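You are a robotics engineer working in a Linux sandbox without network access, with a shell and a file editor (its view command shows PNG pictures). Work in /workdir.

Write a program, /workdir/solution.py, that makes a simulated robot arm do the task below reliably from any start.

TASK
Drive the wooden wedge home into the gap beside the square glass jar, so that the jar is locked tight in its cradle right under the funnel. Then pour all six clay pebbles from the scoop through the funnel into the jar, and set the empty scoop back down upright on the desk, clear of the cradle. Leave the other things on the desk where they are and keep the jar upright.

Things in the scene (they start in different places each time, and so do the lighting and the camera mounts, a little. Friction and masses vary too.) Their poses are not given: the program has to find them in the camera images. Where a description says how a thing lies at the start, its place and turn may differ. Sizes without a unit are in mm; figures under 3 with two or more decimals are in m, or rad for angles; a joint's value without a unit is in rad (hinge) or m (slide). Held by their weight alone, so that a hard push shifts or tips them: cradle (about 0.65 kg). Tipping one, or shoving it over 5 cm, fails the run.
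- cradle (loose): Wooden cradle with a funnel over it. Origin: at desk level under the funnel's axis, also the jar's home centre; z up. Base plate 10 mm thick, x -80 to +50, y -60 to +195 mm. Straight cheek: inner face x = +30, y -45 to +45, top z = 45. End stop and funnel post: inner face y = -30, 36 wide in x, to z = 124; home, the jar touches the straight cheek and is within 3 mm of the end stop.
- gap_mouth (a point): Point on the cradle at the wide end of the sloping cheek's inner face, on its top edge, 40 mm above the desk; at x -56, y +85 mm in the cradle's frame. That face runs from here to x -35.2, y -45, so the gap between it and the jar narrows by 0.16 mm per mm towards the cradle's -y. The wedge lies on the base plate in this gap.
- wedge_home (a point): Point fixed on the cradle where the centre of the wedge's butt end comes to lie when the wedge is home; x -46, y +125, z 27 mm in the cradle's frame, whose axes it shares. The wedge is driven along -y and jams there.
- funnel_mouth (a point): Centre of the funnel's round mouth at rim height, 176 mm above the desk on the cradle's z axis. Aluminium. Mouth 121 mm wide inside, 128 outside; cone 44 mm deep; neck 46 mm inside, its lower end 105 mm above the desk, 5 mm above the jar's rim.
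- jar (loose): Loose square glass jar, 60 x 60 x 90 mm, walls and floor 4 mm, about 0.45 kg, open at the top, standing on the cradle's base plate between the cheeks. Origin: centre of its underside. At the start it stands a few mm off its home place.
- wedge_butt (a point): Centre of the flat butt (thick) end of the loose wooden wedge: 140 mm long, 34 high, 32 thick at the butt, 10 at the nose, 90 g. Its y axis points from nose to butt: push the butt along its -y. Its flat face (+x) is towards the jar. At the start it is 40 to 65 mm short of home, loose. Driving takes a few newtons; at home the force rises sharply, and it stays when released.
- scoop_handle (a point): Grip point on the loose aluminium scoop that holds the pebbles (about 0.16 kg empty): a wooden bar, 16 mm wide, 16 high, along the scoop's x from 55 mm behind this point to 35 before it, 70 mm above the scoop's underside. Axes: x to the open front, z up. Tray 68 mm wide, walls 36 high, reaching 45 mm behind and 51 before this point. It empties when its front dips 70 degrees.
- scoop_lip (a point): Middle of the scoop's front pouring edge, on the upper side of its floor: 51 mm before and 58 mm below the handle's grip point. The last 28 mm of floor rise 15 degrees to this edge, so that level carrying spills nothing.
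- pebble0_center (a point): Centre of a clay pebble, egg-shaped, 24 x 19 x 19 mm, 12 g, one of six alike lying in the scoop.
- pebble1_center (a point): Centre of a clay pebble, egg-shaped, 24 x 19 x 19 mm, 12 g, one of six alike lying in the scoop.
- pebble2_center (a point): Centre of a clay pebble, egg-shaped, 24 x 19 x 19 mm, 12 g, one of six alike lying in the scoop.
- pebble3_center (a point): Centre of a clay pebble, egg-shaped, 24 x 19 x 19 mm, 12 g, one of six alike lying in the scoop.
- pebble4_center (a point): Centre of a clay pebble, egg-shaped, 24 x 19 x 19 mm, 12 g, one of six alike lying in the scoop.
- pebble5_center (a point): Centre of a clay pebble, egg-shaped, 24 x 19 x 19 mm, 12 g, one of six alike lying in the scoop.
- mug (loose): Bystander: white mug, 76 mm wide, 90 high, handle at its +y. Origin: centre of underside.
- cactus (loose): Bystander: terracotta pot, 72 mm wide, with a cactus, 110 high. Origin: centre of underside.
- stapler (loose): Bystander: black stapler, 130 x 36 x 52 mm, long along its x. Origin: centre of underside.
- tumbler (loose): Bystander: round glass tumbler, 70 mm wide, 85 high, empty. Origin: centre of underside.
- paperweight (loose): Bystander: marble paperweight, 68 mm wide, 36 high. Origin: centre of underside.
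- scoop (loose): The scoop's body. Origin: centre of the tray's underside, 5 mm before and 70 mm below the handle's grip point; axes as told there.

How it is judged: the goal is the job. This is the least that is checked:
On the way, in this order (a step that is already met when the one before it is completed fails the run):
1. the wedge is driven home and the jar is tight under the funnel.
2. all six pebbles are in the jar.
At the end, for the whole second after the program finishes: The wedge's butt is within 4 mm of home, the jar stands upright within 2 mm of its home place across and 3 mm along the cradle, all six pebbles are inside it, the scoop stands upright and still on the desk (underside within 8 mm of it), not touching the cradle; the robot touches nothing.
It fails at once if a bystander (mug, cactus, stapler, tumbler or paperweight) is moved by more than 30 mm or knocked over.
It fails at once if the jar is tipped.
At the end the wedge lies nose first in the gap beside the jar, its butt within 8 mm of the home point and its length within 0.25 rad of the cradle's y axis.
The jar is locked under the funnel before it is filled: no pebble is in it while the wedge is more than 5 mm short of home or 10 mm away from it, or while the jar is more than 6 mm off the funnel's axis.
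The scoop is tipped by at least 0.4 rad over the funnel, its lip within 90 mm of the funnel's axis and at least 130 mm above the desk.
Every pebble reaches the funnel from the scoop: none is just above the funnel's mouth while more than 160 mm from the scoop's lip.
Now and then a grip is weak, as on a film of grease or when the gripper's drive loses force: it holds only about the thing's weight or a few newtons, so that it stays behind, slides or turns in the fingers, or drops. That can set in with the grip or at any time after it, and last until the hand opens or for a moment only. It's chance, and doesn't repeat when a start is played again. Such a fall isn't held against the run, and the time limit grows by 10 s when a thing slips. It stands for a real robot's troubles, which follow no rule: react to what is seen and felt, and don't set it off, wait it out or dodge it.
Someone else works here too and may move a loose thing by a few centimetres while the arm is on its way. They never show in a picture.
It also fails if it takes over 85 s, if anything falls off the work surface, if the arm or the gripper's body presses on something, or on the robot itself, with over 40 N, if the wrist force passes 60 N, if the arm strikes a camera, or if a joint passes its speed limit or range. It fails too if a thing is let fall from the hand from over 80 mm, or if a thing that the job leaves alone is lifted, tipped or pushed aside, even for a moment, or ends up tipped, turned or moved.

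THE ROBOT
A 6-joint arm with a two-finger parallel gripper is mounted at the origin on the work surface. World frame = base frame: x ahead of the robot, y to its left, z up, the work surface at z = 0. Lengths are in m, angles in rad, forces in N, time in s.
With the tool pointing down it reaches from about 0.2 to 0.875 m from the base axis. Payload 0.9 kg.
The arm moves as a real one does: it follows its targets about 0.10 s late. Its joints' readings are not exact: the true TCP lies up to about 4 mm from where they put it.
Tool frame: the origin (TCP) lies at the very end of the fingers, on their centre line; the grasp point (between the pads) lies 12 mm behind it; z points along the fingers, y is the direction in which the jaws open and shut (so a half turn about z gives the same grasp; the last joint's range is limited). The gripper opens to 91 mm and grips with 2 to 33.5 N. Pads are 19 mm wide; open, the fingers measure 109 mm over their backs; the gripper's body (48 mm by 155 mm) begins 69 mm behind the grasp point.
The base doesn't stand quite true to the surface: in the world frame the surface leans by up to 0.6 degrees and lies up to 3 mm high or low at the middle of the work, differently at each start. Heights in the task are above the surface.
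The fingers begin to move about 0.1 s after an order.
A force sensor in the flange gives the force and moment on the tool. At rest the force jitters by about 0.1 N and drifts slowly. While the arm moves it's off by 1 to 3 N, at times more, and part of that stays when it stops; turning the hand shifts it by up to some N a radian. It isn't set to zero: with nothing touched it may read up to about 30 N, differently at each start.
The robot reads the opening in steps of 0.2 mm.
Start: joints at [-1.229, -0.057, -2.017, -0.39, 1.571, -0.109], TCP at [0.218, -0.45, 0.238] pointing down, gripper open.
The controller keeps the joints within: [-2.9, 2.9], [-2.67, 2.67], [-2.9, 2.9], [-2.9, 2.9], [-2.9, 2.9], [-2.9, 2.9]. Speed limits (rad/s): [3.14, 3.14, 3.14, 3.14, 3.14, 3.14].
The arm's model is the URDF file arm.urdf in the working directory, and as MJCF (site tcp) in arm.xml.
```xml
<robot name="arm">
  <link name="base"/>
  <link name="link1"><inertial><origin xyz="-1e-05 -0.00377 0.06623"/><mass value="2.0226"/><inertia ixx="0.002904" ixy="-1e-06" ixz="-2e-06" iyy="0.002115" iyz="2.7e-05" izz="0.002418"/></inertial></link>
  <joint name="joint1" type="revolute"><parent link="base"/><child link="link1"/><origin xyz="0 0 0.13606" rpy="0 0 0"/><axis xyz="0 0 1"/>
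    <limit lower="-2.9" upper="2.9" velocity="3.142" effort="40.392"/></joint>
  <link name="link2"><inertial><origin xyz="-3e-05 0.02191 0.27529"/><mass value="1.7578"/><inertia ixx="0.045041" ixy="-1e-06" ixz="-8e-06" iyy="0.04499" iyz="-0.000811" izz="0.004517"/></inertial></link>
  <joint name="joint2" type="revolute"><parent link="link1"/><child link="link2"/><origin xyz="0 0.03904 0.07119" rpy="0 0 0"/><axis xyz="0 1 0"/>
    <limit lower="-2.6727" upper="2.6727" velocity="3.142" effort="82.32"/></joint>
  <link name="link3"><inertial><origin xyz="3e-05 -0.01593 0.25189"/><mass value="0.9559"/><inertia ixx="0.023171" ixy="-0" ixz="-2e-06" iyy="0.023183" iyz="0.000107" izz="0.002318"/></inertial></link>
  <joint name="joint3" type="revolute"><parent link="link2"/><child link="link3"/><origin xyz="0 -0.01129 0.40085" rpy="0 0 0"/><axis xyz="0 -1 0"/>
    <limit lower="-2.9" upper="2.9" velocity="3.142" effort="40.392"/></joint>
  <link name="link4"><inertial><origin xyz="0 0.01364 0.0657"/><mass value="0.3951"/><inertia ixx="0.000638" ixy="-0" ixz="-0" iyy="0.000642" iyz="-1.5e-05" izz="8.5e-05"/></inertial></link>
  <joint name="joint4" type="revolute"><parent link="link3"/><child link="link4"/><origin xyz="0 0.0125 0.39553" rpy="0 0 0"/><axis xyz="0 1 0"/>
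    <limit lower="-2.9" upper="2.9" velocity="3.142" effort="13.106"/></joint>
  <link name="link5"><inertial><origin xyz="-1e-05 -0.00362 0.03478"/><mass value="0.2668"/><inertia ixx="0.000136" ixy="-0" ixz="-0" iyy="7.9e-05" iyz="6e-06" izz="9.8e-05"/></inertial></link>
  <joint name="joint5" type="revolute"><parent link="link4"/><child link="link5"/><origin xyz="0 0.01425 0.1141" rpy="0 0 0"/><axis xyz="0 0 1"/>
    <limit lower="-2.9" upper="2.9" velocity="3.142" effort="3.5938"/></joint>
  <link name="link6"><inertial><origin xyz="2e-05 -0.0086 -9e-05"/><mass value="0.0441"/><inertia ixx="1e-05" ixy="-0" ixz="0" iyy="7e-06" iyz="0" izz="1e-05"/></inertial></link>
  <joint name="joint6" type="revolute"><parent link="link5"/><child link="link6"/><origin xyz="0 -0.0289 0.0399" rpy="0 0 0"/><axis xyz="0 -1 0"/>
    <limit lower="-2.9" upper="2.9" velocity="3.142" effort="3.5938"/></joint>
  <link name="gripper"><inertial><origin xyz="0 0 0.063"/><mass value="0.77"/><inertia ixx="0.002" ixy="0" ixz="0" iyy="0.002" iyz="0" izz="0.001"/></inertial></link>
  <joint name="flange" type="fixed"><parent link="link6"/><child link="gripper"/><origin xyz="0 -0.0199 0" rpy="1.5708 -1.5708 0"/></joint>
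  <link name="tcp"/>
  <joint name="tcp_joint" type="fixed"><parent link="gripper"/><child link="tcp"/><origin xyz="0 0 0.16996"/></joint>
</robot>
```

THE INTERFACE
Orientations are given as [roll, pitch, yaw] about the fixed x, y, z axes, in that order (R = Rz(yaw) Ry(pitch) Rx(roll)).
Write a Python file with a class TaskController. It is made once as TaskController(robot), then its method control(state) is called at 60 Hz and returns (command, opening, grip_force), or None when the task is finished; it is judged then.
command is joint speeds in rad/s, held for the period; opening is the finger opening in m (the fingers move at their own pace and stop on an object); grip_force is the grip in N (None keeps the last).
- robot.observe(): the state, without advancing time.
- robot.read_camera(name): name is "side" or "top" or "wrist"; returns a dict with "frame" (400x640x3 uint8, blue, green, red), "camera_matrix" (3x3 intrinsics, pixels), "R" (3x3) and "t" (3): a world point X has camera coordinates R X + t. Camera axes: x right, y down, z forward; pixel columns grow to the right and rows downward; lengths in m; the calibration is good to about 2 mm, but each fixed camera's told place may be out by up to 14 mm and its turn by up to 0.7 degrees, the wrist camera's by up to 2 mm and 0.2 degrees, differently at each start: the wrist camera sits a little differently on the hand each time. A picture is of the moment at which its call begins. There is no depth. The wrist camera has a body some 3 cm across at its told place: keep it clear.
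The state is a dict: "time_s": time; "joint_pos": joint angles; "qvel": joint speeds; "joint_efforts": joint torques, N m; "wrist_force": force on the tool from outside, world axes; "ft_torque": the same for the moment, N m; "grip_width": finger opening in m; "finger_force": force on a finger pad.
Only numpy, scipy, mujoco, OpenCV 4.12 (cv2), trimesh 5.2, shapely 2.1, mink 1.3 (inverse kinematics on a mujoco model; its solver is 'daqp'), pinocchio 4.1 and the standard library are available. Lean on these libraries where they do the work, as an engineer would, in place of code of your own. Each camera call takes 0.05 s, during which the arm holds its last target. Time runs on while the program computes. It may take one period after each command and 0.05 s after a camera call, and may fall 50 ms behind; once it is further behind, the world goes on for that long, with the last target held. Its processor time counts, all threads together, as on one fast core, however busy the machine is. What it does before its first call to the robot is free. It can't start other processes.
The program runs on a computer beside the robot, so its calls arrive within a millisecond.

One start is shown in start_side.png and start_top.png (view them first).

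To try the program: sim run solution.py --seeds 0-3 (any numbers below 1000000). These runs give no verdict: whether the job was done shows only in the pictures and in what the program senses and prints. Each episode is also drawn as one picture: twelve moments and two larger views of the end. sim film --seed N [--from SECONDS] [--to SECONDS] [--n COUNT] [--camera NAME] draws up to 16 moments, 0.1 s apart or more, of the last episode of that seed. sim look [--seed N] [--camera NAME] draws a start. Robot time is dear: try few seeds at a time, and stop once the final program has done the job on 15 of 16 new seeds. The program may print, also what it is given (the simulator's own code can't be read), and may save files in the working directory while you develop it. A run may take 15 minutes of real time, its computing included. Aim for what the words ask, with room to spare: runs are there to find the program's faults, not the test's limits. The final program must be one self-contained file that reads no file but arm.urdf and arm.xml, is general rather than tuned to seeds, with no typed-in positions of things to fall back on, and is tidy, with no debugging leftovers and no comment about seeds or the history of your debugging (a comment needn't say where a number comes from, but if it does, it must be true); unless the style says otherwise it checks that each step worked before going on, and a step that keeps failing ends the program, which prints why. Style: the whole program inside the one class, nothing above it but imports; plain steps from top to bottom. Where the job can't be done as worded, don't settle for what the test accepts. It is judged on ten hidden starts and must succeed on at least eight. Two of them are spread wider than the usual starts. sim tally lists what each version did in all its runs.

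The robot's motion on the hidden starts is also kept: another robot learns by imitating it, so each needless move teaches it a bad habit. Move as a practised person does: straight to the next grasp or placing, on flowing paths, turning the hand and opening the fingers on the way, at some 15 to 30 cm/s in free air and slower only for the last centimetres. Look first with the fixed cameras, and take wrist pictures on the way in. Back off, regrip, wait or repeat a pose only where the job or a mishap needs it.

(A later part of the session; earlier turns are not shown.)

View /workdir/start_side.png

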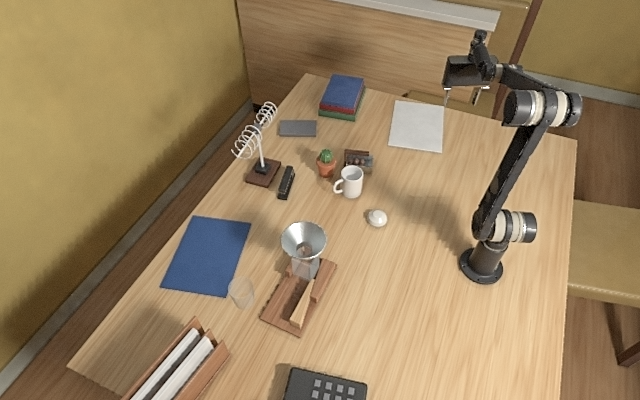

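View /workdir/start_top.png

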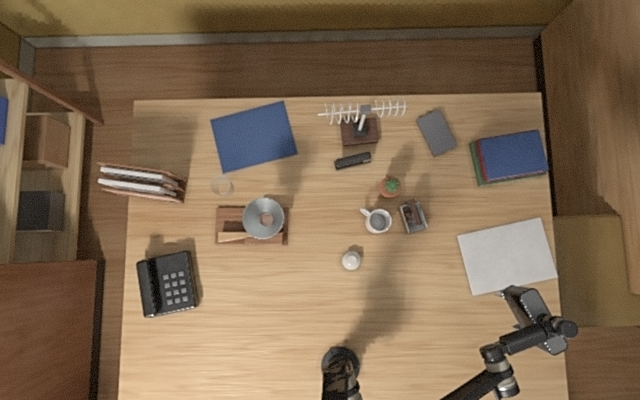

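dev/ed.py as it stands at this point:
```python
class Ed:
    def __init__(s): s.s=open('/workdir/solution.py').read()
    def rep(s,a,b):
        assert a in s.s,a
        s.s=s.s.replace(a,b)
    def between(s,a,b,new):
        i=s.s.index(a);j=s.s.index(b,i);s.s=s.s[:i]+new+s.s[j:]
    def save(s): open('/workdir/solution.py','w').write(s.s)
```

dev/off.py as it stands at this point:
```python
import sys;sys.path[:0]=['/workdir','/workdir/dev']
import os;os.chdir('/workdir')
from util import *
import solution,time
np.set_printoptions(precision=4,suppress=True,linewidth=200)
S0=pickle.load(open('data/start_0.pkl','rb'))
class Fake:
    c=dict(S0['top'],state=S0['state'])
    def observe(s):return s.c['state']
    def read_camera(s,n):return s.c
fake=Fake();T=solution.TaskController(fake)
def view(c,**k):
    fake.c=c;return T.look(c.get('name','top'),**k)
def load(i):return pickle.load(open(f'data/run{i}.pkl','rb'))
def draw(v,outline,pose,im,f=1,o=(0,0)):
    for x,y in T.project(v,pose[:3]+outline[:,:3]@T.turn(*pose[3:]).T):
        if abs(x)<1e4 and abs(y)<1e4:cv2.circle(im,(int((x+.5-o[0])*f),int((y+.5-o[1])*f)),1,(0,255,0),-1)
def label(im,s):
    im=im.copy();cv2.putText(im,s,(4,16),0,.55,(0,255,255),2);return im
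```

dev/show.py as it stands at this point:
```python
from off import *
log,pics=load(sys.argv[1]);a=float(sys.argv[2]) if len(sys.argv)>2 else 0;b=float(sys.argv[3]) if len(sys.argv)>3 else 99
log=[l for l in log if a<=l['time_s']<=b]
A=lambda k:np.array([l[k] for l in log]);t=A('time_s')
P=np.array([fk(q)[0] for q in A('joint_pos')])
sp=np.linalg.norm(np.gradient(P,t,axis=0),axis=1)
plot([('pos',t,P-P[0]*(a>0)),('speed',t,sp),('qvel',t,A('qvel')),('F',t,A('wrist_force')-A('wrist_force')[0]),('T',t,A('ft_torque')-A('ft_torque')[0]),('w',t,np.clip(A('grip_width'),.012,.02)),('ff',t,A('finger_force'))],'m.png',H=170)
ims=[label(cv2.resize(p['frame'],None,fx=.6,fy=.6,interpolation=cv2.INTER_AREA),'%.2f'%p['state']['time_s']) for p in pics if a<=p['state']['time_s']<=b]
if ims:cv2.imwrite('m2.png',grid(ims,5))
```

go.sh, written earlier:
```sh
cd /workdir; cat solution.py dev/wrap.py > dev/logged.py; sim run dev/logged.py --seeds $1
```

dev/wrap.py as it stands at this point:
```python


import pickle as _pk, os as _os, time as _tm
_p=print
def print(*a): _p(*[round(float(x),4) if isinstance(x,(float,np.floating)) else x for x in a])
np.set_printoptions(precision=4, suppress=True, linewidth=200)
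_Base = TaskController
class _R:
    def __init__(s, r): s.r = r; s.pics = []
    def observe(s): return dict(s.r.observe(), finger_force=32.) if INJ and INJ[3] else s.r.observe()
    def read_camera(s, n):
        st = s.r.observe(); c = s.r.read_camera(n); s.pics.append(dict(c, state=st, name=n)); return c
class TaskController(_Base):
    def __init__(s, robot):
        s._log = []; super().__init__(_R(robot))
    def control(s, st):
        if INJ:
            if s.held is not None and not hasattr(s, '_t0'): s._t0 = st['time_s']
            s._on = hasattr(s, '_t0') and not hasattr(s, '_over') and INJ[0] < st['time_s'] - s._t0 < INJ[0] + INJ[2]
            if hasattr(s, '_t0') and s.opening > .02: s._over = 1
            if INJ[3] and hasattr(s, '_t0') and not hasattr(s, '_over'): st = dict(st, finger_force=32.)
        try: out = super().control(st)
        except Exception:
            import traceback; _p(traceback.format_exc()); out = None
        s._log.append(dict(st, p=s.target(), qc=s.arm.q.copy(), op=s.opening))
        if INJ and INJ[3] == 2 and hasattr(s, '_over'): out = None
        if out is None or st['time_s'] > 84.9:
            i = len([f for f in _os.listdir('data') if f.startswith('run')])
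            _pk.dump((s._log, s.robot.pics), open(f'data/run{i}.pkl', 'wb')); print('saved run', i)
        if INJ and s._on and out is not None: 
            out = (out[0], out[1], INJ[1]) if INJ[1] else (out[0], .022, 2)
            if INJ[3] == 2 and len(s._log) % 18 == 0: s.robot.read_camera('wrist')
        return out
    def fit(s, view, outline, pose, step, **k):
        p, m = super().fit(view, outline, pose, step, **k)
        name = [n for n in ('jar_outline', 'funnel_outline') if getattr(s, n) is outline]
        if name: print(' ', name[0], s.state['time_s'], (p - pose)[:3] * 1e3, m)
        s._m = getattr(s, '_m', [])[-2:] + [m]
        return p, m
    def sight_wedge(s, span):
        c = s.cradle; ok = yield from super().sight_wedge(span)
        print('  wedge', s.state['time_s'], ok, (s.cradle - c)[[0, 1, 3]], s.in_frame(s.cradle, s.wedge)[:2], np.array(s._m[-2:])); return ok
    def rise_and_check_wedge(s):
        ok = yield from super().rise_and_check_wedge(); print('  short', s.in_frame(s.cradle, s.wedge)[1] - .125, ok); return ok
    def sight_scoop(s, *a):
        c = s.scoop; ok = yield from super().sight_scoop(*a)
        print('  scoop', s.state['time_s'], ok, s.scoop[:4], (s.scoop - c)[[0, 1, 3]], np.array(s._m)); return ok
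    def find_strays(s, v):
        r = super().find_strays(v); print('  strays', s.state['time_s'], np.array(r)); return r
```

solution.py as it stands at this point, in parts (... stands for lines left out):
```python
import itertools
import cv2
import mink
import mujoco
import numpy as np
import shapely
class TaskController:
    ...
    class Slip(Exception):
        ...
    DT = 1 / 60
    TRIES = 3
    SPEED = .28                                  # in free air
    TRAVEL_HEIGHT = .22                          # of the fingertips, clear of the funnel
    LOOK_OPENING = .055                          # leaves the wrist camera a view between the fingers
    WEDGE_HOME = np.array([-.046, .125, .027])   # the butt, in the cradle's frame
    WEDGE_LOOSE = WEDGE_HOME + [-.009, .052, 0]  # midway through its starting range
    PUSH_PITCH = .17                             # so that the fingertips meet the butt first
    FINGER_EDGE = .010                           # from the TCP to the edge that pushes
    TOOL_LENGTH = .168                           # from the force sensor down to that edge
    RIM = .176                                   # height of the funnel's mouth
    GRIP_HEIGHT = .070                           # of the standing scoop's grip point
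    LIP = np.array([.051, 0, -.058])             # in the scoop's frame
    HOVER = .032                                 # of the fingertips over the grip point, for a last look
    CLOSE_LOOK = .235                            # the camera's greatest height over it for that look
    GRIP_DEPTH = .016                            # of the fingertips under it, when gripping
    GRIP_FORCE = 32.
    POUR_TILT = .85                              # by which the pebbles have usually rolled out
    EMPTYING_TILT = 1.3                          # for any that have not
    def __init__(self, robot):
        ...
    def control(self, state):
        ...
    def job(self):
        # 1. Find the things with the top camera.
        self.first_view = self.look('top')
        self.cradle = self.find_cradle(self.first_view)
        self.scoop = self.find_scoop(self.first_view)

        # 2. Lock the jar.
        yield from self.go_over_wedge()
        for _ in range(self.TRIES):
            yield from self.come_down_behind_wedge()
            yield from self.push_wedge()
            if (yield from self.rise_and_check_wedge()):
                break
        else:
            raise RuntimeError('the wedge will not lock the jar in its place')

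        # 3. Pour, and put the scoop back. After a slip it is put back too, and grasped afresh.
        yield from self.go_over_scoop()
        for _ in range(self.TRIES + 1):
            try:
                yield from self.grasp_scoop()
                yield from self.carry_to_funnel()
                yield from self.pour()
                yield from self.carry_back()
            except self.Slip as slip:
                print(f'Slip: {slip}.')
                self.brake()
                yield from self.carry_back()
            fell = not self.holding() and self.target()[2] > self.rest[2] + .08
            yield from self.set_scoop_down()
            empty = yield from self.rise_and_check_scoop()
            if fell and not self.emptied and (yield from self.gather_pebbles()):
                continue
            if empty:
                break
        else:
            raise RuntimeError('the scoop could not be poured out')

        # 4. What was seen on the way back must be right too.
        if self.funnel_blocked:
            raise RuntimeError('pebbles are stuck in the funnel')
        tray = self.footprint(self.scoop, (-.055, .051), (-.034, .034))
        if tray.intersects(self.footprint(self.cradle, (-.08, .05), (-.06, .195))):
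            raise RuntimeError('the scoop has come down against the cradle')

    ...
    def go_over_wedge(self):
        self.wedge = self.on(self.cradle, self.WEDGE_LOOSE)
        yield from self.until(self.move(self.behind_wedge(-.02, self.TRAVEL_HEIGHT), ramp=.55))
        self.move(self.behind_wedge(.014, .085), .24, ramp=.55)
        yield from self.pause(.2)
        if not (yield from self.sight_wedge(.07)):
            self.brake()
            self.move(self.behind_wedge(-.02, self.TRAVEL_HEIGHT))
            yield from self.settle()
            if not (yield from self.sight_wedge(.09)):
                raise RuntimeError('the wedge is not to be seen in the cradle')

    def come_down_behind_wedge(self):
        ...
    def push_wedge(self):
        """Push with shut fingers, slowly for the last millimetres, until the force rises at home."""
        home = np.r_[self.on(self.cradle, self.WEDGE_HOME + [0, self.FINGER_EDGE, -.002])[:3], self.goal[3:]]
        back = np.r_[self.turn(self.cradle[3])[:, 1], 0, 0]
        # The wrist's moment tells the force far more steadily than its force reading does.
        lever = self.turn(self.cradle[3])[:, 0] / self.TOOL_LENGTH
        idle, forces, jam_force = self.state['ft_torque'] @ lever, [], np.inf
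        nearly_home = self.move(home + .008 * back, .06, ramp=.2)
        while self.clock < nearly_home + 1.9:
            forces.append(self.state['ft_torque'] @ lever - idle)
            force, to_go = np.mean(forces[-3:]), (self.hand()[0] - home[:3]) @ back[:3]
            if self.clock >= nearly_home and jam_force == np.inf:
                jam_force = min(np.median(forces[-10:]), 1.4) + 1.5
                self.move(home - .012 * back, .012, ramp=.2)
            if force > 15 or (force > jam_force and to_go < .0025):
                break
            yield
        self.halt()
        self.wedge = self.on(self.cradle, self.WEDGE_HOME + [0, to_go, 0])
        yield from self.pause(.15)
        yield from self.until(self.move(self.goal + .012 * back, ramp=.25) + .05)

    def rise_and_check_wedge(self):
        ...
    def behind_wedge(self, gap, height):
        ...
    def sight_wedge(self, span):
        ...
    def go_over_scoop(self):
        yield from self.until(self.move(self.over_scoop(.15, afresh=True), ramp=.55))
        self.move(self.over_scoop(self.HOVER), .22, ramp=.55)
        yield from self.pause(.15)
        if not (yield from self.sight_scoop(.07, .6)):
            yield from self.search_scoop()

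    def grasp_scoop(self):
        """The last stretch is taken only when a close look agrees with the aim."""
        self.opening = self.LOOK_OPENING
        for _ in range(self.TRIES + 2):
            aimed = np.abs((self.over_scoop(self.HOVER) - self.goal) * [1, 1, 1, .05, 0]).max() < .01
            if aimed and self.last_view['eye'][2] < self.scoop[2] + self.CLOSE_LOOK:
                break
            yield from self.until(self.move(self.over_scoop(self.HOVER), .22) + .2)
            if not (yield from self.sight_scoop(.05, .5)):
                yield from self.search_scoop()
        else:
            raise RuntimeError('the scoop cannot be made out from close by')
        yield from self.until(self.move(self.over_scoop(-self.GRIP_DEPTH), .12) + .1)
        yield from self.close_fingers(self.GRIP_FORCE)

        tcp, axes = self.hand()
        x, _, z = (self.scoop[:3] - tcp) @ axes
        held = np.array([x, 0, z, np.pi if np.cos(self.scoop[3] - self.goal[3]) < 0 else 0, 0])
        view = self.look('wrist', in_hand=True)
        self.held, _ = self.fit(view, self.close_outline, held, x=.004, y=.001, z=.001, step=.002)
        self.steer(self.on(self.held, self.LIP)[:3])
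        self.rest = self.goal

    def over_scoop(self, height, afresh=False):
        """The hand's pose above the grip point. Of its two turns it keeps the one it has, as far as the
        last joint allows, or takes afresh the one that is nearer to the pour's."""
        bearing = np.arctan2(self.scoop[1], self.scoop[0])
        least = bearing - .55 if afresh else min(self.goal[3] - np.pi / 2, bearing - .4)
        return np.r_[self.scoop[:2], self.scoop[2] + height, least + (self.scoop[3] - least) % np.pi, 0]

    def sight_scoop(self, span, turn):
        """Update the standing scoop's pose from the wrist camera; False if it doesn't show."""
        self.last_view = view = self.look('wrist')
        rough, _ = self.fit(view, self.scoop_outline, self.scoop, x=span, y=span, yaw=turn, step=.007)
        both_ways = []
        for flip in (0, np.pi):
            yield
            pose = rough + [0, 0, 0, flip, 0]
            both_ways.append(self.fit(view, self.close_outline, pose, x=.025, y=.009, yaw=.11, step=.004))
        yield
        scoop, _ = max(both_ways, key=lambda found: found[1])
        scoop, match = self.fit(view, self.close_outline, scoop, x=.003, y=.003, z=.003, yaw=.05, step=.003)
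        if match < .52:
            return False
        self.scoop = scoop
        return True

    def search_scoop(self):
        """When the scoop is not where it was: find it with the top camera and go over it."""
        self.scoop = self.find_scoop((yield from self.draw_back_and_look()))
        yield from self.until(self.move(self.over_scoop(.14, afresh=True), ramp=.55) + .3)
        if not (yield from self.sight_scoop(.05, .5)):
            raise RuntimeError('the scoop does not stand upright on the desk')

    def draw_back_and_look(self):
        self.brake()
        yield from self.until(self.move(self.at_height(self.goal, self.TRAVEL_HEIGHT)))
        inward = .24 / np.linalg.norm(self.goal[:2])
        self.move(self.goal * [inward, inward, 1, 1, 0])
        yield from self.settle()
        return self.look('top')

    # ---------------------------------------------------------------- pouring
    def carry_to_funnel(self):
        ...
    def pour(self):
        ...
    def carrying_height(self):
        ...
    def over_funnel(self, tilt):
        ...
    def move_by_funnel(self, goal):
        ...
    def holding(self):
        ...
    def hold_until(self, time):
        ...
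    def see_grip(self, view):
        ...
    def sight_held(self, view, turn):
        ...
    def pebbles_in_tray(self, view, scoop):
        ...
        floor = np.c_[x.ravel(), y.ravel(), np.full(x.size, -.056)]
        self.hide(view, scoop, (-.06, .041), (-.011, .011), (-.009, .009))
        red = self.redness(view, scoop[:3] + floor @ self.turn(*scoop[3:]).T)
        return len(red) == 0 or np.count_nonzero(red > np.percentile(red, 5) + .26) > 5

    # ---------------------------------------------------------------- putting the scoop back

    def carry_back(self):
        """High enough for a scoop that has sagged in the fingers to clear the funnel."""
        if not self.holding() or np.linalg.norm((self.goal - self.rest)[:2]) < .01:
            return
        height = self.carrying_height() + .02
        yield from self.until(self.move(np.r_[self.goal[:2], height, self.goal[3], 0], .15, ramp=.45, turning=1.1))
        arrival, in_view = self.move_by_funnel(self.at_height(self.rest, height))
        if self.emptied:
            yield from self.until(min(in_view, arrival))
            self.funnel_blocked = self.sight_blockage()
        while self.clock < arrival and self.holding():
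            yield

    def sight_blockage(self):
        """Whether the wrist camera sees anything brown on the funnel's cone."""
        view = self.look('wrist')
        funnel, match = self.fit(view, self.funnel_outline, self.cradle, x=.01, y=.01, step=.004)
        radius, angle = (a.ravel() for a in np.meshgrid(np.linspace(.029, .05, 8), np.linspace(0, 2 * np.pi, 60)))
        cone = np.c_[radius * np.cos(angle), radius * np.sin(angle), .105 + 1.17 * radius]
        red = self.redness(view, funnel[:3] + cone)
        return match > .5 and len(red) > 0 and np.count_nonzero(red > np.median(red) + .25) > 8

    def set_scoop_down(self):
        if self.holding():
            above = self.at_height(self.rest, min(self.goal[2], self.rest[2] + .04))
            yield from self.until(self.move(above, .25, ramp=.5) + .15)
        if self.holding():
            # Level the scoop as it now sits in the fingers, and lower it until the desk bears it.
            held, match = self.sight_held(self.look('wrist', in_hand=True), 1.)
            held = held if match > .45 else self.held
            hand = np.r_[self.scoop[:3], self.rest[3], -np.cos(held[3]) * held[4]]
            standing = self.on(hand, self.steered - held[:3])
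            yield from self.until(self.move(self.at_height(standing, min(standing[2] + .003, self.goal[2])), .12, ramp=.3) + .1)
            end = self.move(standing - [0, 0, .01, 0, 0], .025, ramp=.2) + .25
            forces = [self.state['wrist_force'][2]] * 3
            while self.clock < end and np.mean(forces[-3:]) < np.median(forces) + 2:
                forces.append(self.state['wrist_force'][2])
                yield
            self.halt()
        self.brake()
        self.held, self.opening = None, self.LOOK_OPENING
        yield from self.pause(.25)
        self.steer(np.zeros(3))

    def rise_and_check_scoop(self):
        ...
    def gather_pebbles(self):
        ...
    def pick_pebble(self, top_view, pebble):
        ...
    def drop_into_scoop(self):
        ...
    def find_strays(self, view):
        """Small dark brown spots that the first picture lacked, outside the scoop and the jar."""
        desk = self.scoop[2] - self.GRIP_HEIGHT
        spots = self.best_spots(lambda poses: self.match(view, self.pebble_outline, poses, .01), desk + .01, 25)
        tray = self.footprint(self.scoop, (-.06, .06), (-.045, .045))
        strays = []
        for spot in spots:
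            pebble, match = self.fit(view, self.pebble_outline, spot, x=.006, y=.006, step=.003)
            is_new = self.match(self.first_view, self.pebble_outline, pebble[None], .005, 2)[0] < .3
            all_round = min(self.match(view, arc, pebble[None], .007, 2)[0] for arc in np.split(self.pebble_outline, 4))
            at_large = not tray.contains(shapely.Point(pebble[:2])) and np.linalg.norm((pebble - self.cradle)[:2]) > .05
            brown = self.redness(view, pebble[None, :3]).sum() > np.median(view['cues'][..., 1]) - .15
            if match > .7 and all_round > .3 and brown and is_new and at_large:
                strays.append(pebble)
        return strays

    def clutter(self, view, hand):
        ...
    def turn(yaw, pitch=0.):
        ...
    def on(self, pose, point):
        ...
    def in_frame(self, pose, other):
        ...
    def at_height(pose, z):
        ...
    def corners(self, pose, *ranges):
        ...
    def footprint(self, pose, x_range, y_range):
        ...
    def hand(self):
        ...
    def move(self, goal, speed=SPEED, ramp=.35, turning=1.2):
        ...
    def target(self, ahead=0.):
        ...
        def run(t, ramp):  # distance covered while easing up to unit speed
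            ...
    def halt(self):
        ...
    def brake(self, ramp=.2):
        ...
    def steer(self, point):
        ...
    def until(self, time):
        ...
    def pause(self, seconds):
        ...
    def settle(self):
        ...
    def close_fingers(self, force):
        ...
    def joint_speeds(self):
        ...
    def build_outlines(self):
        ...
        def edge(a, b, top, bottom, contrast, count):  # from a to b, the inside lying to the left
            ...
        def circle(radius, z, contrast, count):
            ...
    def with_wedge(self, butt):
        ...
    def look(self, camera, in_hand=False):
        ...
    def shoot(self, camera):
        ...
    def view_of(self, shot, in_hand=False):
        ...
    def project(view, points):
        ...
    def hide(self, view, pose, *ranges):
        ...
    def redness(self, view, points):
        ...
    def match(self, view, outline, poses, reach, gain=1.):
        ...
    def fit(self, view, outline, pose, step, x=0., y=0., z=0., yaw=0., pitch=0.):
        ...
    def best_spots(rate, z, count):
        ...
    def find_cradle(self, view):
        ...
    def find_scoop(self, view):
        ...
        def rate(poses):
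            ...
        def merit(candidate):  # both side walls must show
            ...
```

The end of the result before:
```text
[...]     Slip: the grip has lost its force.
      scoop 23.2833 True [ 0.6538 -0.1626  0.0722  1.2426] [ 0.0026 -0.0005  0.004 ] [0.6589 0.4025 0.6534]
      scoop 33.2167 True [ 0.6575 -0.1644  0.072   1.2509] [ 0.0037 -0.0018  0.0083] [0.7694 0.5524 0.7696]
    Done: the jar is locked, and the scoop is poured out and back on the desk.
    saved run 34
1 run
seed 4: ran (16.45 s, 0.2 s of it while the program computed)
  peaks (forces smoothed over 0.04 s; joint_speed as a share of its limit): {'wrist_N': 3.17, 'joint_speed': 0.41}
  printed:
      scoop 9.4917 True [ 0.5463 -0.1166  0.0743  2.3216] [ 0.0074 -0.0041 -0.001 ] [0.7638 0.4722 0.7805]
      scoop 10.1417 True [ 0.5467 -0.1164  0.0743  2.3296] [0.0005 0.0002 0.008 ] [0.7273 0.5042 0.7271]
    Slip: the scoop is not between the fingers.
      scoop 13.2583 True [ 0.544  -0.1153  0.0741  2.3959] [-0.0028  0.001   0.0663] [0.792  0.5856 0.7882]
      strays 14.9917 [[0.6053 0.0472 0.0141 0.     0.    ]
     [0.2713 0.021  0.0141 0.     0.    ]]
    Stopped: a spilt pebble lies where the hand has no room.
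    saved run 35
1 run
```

```bash
cd /workdir/dev; python - <<'E'
from ed import *
e=Ed()
e.rep("""        yield from self.settle()
        return self.look('top')
""","""        yield from self.settle()
        view = self.look('top')
        self.hide(view, self.goal, (-.035, .1), (-.085, .085), (0, .2))
        return view
""")
e.save()
E
cd ..; for s in 26 24; do sh dev/go.sh $s "(0.72,0,.25,1)" | grep -vE "_outline|wedge|short"; done
```

```text
seed 26: ran (32.54 s, 0.46 s of it while the program computed)
  peaks (forces smoothed over 0.04 s; joint_speed as a share of its limit): {'wrist_N': 3.73, 'joint_speed': 0.35}
  printed:
      scoop 9.9667 True [ 0.5234 -0.4207  0.0721  2.0607] [ 0.0178 -0.0098 -0.0742] [0.5719 0.4647 0.5755]
      scoop 10.6167 True [ 0.5267 -0.4158  0.0685  2.1082] [0.0033 0.0049 0.0475] [0.7048 0.5167 0.7318]
    Slip: the scoop is not between the fingers.
      scoop 13.7333 True [ 0.5204 -0.385   0.0692  1.7208] [-0.0063  0.0308 -0.3873] [0.7737 0.5554 0.7742]
      strays 15.7833 [[ 0.5163 -0.4474  0.0092  0.      0.    ]]
      strays 20.1917 [[ 0.5166 -0.4477  0.0092  0.      0.    ]]
      strays 24.5833 [[ 0.5166 -0.4477  0.0092  0.      0.    ]]
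      strays 28.9917 [[ 0.5163 -0.4474  0.0092  0.      0.    ]]
    Stopped: spilt pebbles could not be put back into the scoop.
    saved run 36
1 run
seed 24: ran (39.84 s, 0.26 s of it while the program computed)
  peaks (forces smoothed over 0.04 s; joint_speed as a share of its limit): {'wrist_N': 12.52, 'joint_speed': 0.44}
  printed:
      scoop 10.1083 True [ 0.4142 -0.2706  0.0693 -2.9441] [ 0.0089 -0.0165  0.01  ] [0.7643 0.6134 0.7649]
      scoop 10.7583 True [ 0.4142 -0.2722  0.0647 -2.947 ] [-0.     -0.0015 -0.0028] [0.7298 0.5779 0.7969]
    Slip: the scoop is not between the fingers.
      scoop 13.8917 True [ 0.3976 -0.2758  0.0644 -2.9218] [-0.0166 -0.0036  0.0252] [0.8171 0.5735 0.8173]
      strays 15.2583 [[ 0.3466 -0.12    0.0044  0.      0.    ]]
      strays 25.0833 []
      scoop 26.775 True [ 0.3987 -0.2753  0.0651 -2.925 ] [ 0.0011  0.0005 -0.0033] [0.8391 0.6005 0.8354]
      scoop 27.4083 True [ 0.3981 -0.2751  0.0651 -2.9278] [-0.0006  0.0002 -0.0028] [0.8508 0.5827 0.8508]
      scoop 38.5417 True [ 0.4024 -0.2774  0.0646 -2.9333] [ 0.0043 -0.0023 -0.0055] [0.7896 0.5688 0.7849]
    Done: the jar is locked, and the scoop is poured out and back on the desk.
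    saved run 37
1 run
```

```bash
cd /workdir/dev; python -c "
from off import *
ims=[]
for r,a,b in ((36,9.5,18.5),(37,15,40)):
    log,pics=load(r);P=[p for p in pics if a<p['state']['time_s']<b]
    if r==36:P=[P[0]]+P[-3:]
    else:P=P[:3]+P[4:5]+P[-3:-2]
    ims+=[label(p['frame'] if p['name']=='wrist' else up(p['frame'][160:320,260:516],2.5),'%d %.1f'%(r,p['state']['time_s'])) for p in P]
cv2.imwrite('m.png',grid(ims,3))
"
```

View /workdir/m.png

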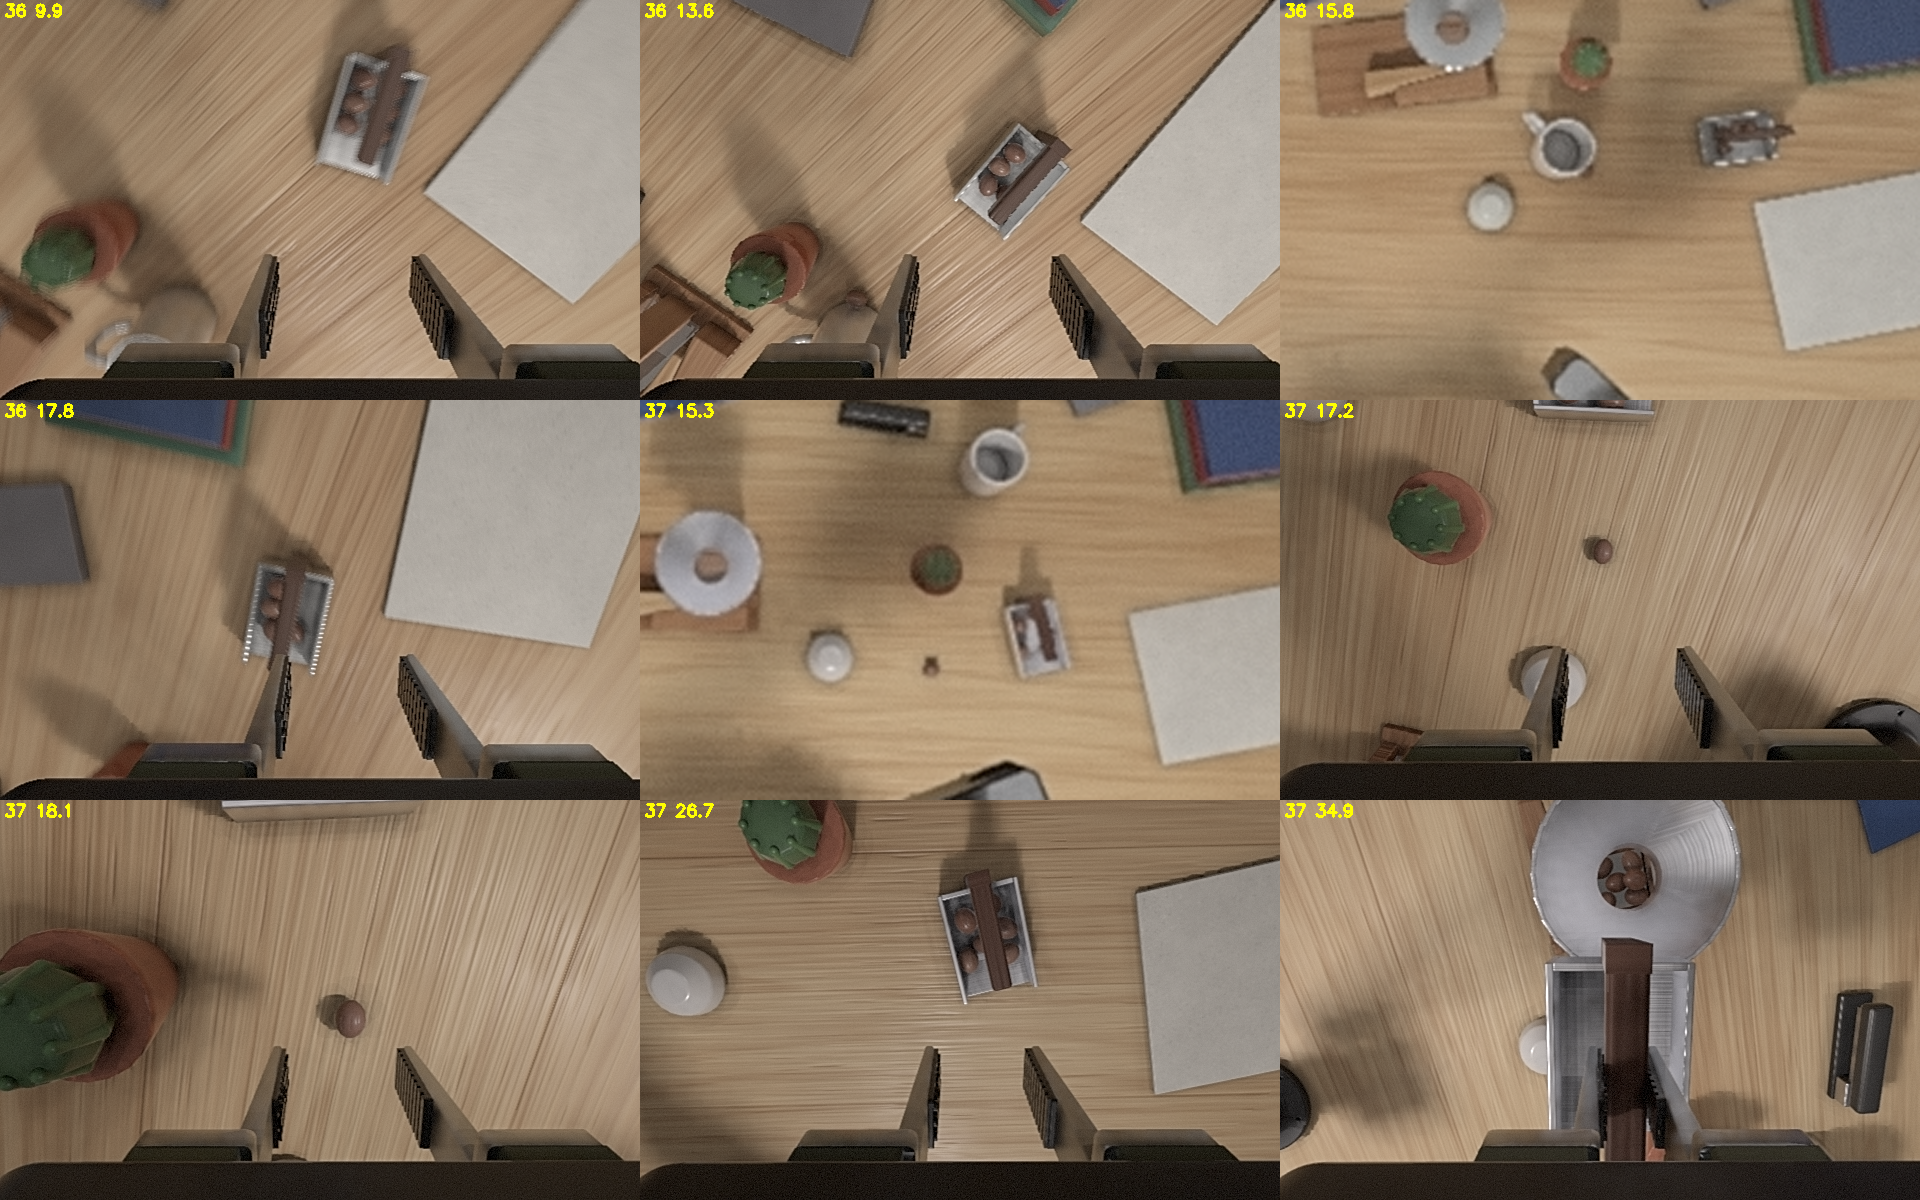

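```bash
cd /workdir/dev; python - <<'E'
from ed import *
e=Ed()
e.rep("        tray = self.footprint(self.scoop, (-.06, .06), (-.045, .045))\n","")
e.rep("        desk = self.scoop[2] - self.GRIP_HEIGHT\n","""        scoop, _ = self.fit(view, self.scoop_outline, self.scoop, x=.03, y=.03, step=.004)
        scoop = self.footprint(scoop, (-.065, .06), (-.042, .042))
        desk = self.scoop[2] - self.GRIP_HEIGHT
""")
e.between("        scoop, _ = self.fit(view, self.scoop_outline, self.scoop, x=.03","        desk = self.scoop[2]","""        scoop, _ = self.fit(view, self.scoop_outline, self.scoop, x=.03, y=.03, step=.004)
        self.hide(view, scoop, (-.06, .052), (-.035, .035), (-.07, .009))
        view['blurred'].clear()
""")
e.rep("            at_large = not tray.contains(shapely.Point(pebble[:2])) and np.linalg.norm((pebble - self.cradle)[:2]) > .05\n","            in_jar = np.linalg.norm((pebble - self.cradle)[:2]) < .05\n")
e.rep("is_new and at_large:","is_new and not in_jar:")
e.rep("        yield from self.pause(.15)\n        if not (yield from self.sight_scoop(.07, .6)):","        yield from self.pause(.25)\n        if not (yield from self.sight_scoop(.07, least_match=.42)):  # the picture is blurred by the motion")
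e.rep("self.sight_scoop(.05, .5)","self.sight_scoop(.05)")
e.rep("def sight_scoop(self, span, turn):","def sight_scoop(self, span, least_match=.54):")
e.rep("yaw=turn, step=.007","yaw=.6, step=.007");e.rep("if match < .52:","if match < least_match:")
e.rep("fell = not self.holding() and self.target()[2] > self.rest[2] + .08","fell = not self.holding() and self.hand()[0][2] > self.scoop[2] + .05")
e.between("    def carry_back(self):","    def sight_blockage",'''    def carry_back(self):
        """To just over the scoop's place, high enough on the way to clear the funnel if it has sagged in the fingers."""
        if self.holding() and np.linalg.norm((self.goal - self.rest)[:2]) > .01:
            height = self.carrying_height() + .02
            level = np.r_[self.goal[:2], height, self.goal[3], 0]
            yield from self.until(self.move(level, .15, ramp=.45, turning=1.1))
            arrival, in_view = self.move_by_funnel(self.at_height(self.rest, height))
            if self.emptied:
                yield from self.until(min(in_view, arrival))
                self.funnel_blocked = self.sight_blockage()
            while self.clock < arrival and self.holding():
                yield
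        if self.holding():
            above = self.at_height(self.rest, min(self.goal[2], self.rest[2] + .04))
            lowered = self.move(above, .25, ramp=.5) + .15
            while self.clock < lowered and self.holding():
                yield

''')
e.between("    def set_scoop_down(self):","            held, match = self.sight_held(self.look",'''    def set_scoop_down(self):
        """Level the scoop as it now sits in the fingers, lower it until the desk bears it, and let go."""
        if self.holding():
''')
e.save()
w=open('wrap.py').read()
w=w.replace("def sight_scoop(s, *a):\n        c = s.scoop; ok = yield from super().sight_scoop(*a)","def sight_scoop(s, *a, **k):\n        c = s.scoop; ok = yield from super().sight_scoop(*a, **k)")
open('wrap.py','w').write(w)
open('mover.py','w').write('''
_B2 = TaskController
class TaskController(_B2):
    def sight_wedge(s, span):
        ok = yield from super().sight_wedge(span)
        if span == .07:
            d = np.array([.025, -.03, 0, 0, 0]); b = s.in_frame(s.cradle, s.wedge); s.cradle = s.cradle + d + [0, 0, 0, .1, 0]; s.wedge = s.on(s.cradle, b)
        return ok
    def sight_scoop(s, span, **k):
        ok = yield from super().sight_scoop(span, **k)
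        if span == .07: s.scoop = s.scoop + [-.03, .028, 0, .3, 0]
        return ok
    def find_cradle(s, v): return super().find_cradle(v) + [-.03, .03, 0, -.1, 0]
    def find_scoop(s, v): return super().find_scoop(v) + [.03, -.03, 0, .25, 0]
''')
E
python -c "
from off import *
log,pics=load(36);T.first_view=view(pics[0]);T.cradle=T.find_cradle(T.first_view);T.scoop=np.array([0.5204,-0.385,0.0692,1.7208,0]);print(T.find_strays(view([p for p in pics if p['name']=='top'][1])))
log,pics=load(37);T.first_view=view(pics[0]);T.cradle=T.find_cradle(T.first_view);T.scoop=np.array([0.3976,-0.2758,0.0644,-2.9218,0]);print(T.find_strays(view([p for p in pics if p['name']=='top'][1])))"
cd ..; (cat solution.py; echo "INJ = None"; cat dev/wrap.py dev/mover.py) > dev/logged.py; sim run dev/logged.py --seeds 28-29 | grep -v drawn; cd dev; python show.py 39
```

View /workdir/m.png

```text
[array([ 0.1993, -0.143 ,  0.0092,  0.    ,  0.    ]), array([ 0.1107, -0.2471,  0.0092,  0.    ,  0.    ])]
[array([ 0.2112, -0.2271,  0.0044,  0.    ,  0.    ]), array([ 0.3466, -0.12  ,  0.0044,  0.    ,  0.    ]), array([ 0.1678, -0.1584,  0.0044,  0.    ,  0.    ])]
seed 28: ran (21.4 s, 0.15 s of it while the program computed)
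  peaks (forces smoothed over 0.04 s; joint_speed as a share of its limit): {'wrist_N': 5.01, 'joint_speed': 0.34}
  printed:
      wedge 3.0667 True [ 0.0372 -0.0424  0.1119] [-0.056   0.1804] [0.8294 0.9807]
      wedge 3.7167 True [-0.0249  0.0291 -0.1039] [-0.0566  0.1808] [0.8685 0.9683]
      wedge 4.1667 True [-0.0014 -0.0015 -0.0126] [-0.0572  0.1805] [0.5874 0.9566]
      wedge 7.85 True [-0.0011  0.0012  0.0156] [-0.0451  0.1247] [0.7329 0.9566]
      jar_outline 7.85 [ 0.1457 -0.7622  0.    ] 0.8745
      short -0.0001 True
      scoop 9.55 True [ 0.5819 -0.1415  0.0705 -1.9918] [-0.0287  0.0153 -0.2648] [0.7415 0.5137 0.7401]
      scoop 10.1833 True [ 0.5821 -0.1419  0.071  -1.9911] [ 0.0302 -0.0284 -0.2993] [0.7117 0.5028 0.7115]
      scoop 10.7333 True [ 0.5821 -0.1417  0.071  -1.9803] [-0.      0.0002  0.0108] [0.6361 0.4701 0.6336]
      funnel_outline 13.3333 [-0.7325  1.2084  1.0742] 0.9661
      funnel_outline 17.3 [ 0.04   -0.0677  0.    ] 0.957
      scoop 20.1 True [ 0.5858 -0.1447  0.0709 -1.984 ] [ 0.0037 -0.003  -0.0037] [0.7102 0.517  0.7099]
    Done: the jar is locked, and the scoop is poured out and back on the desk.
    saved run 38
seed 29: ran (22.57 s, 0.14 s of it while the program computed)
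  peaks (forces smoothed over 0.04 s; joint_speed as a share of its limit): {'wrist_N': 5.4, 'joint_speed': 0.4}
  printed:
      wedge 3.0917 True [ 0.0353 -0.0269  0.1094] [-0.0556  0.1751] [0.7271 0.958 ]
      wedge 3.7083 True [-0.0246  0.027  -0.1003] [-0.0561  0.1752] [0.9082 0.9729]
      wedge 4.1583 True [-0.0024  0.0009 -0.0127] [-0.056   0.1751] [0.5655 0.9088]
      wedge 8.075 True [-0.0006 -0.0009  0.018 ] [-0.0448  0.1227] [0.773  0.8953]
      jar_outline 8.075 [-0.4043 -3.3275  0.    ] 0.6944
      short -0.0005 True
      scoop 9.8583 True [ 0.6037 -0.1972  0.075   0.1308] [-0.0285  0.0265 -0.2952] [0.6826 0.395  0.7154]
      scoop 10.525 True [ 0.6025 -0.1939  0.0758  0.1406] [ 0.0288 -0.0247 -0.2901] [0.7327 0.5079 0.7287]
      scoop 11.075 True [ 0.6039 -0.1958  0.0762  0.1294] [ 0.0014 -0.002  -0.0112] [0.7238 0.4781 0.7215]
      funnel_outline 14.1917 [-1.913   4.0604  2.7667] 0.8864
      funnel_outline 17.7583 [ 2.2859 -1.806   0.    ] 0.8887
      scoop 21.275 True [ 0.6086 -0.1967  0.0759  0.1277] [ 0.0048 -0.0009 -0.0017] [0.8789 0.5471 0.8788]
    Done: the jar is locked, and the scoop is poured out and back on the desk.
    saved run 39
2 run
```

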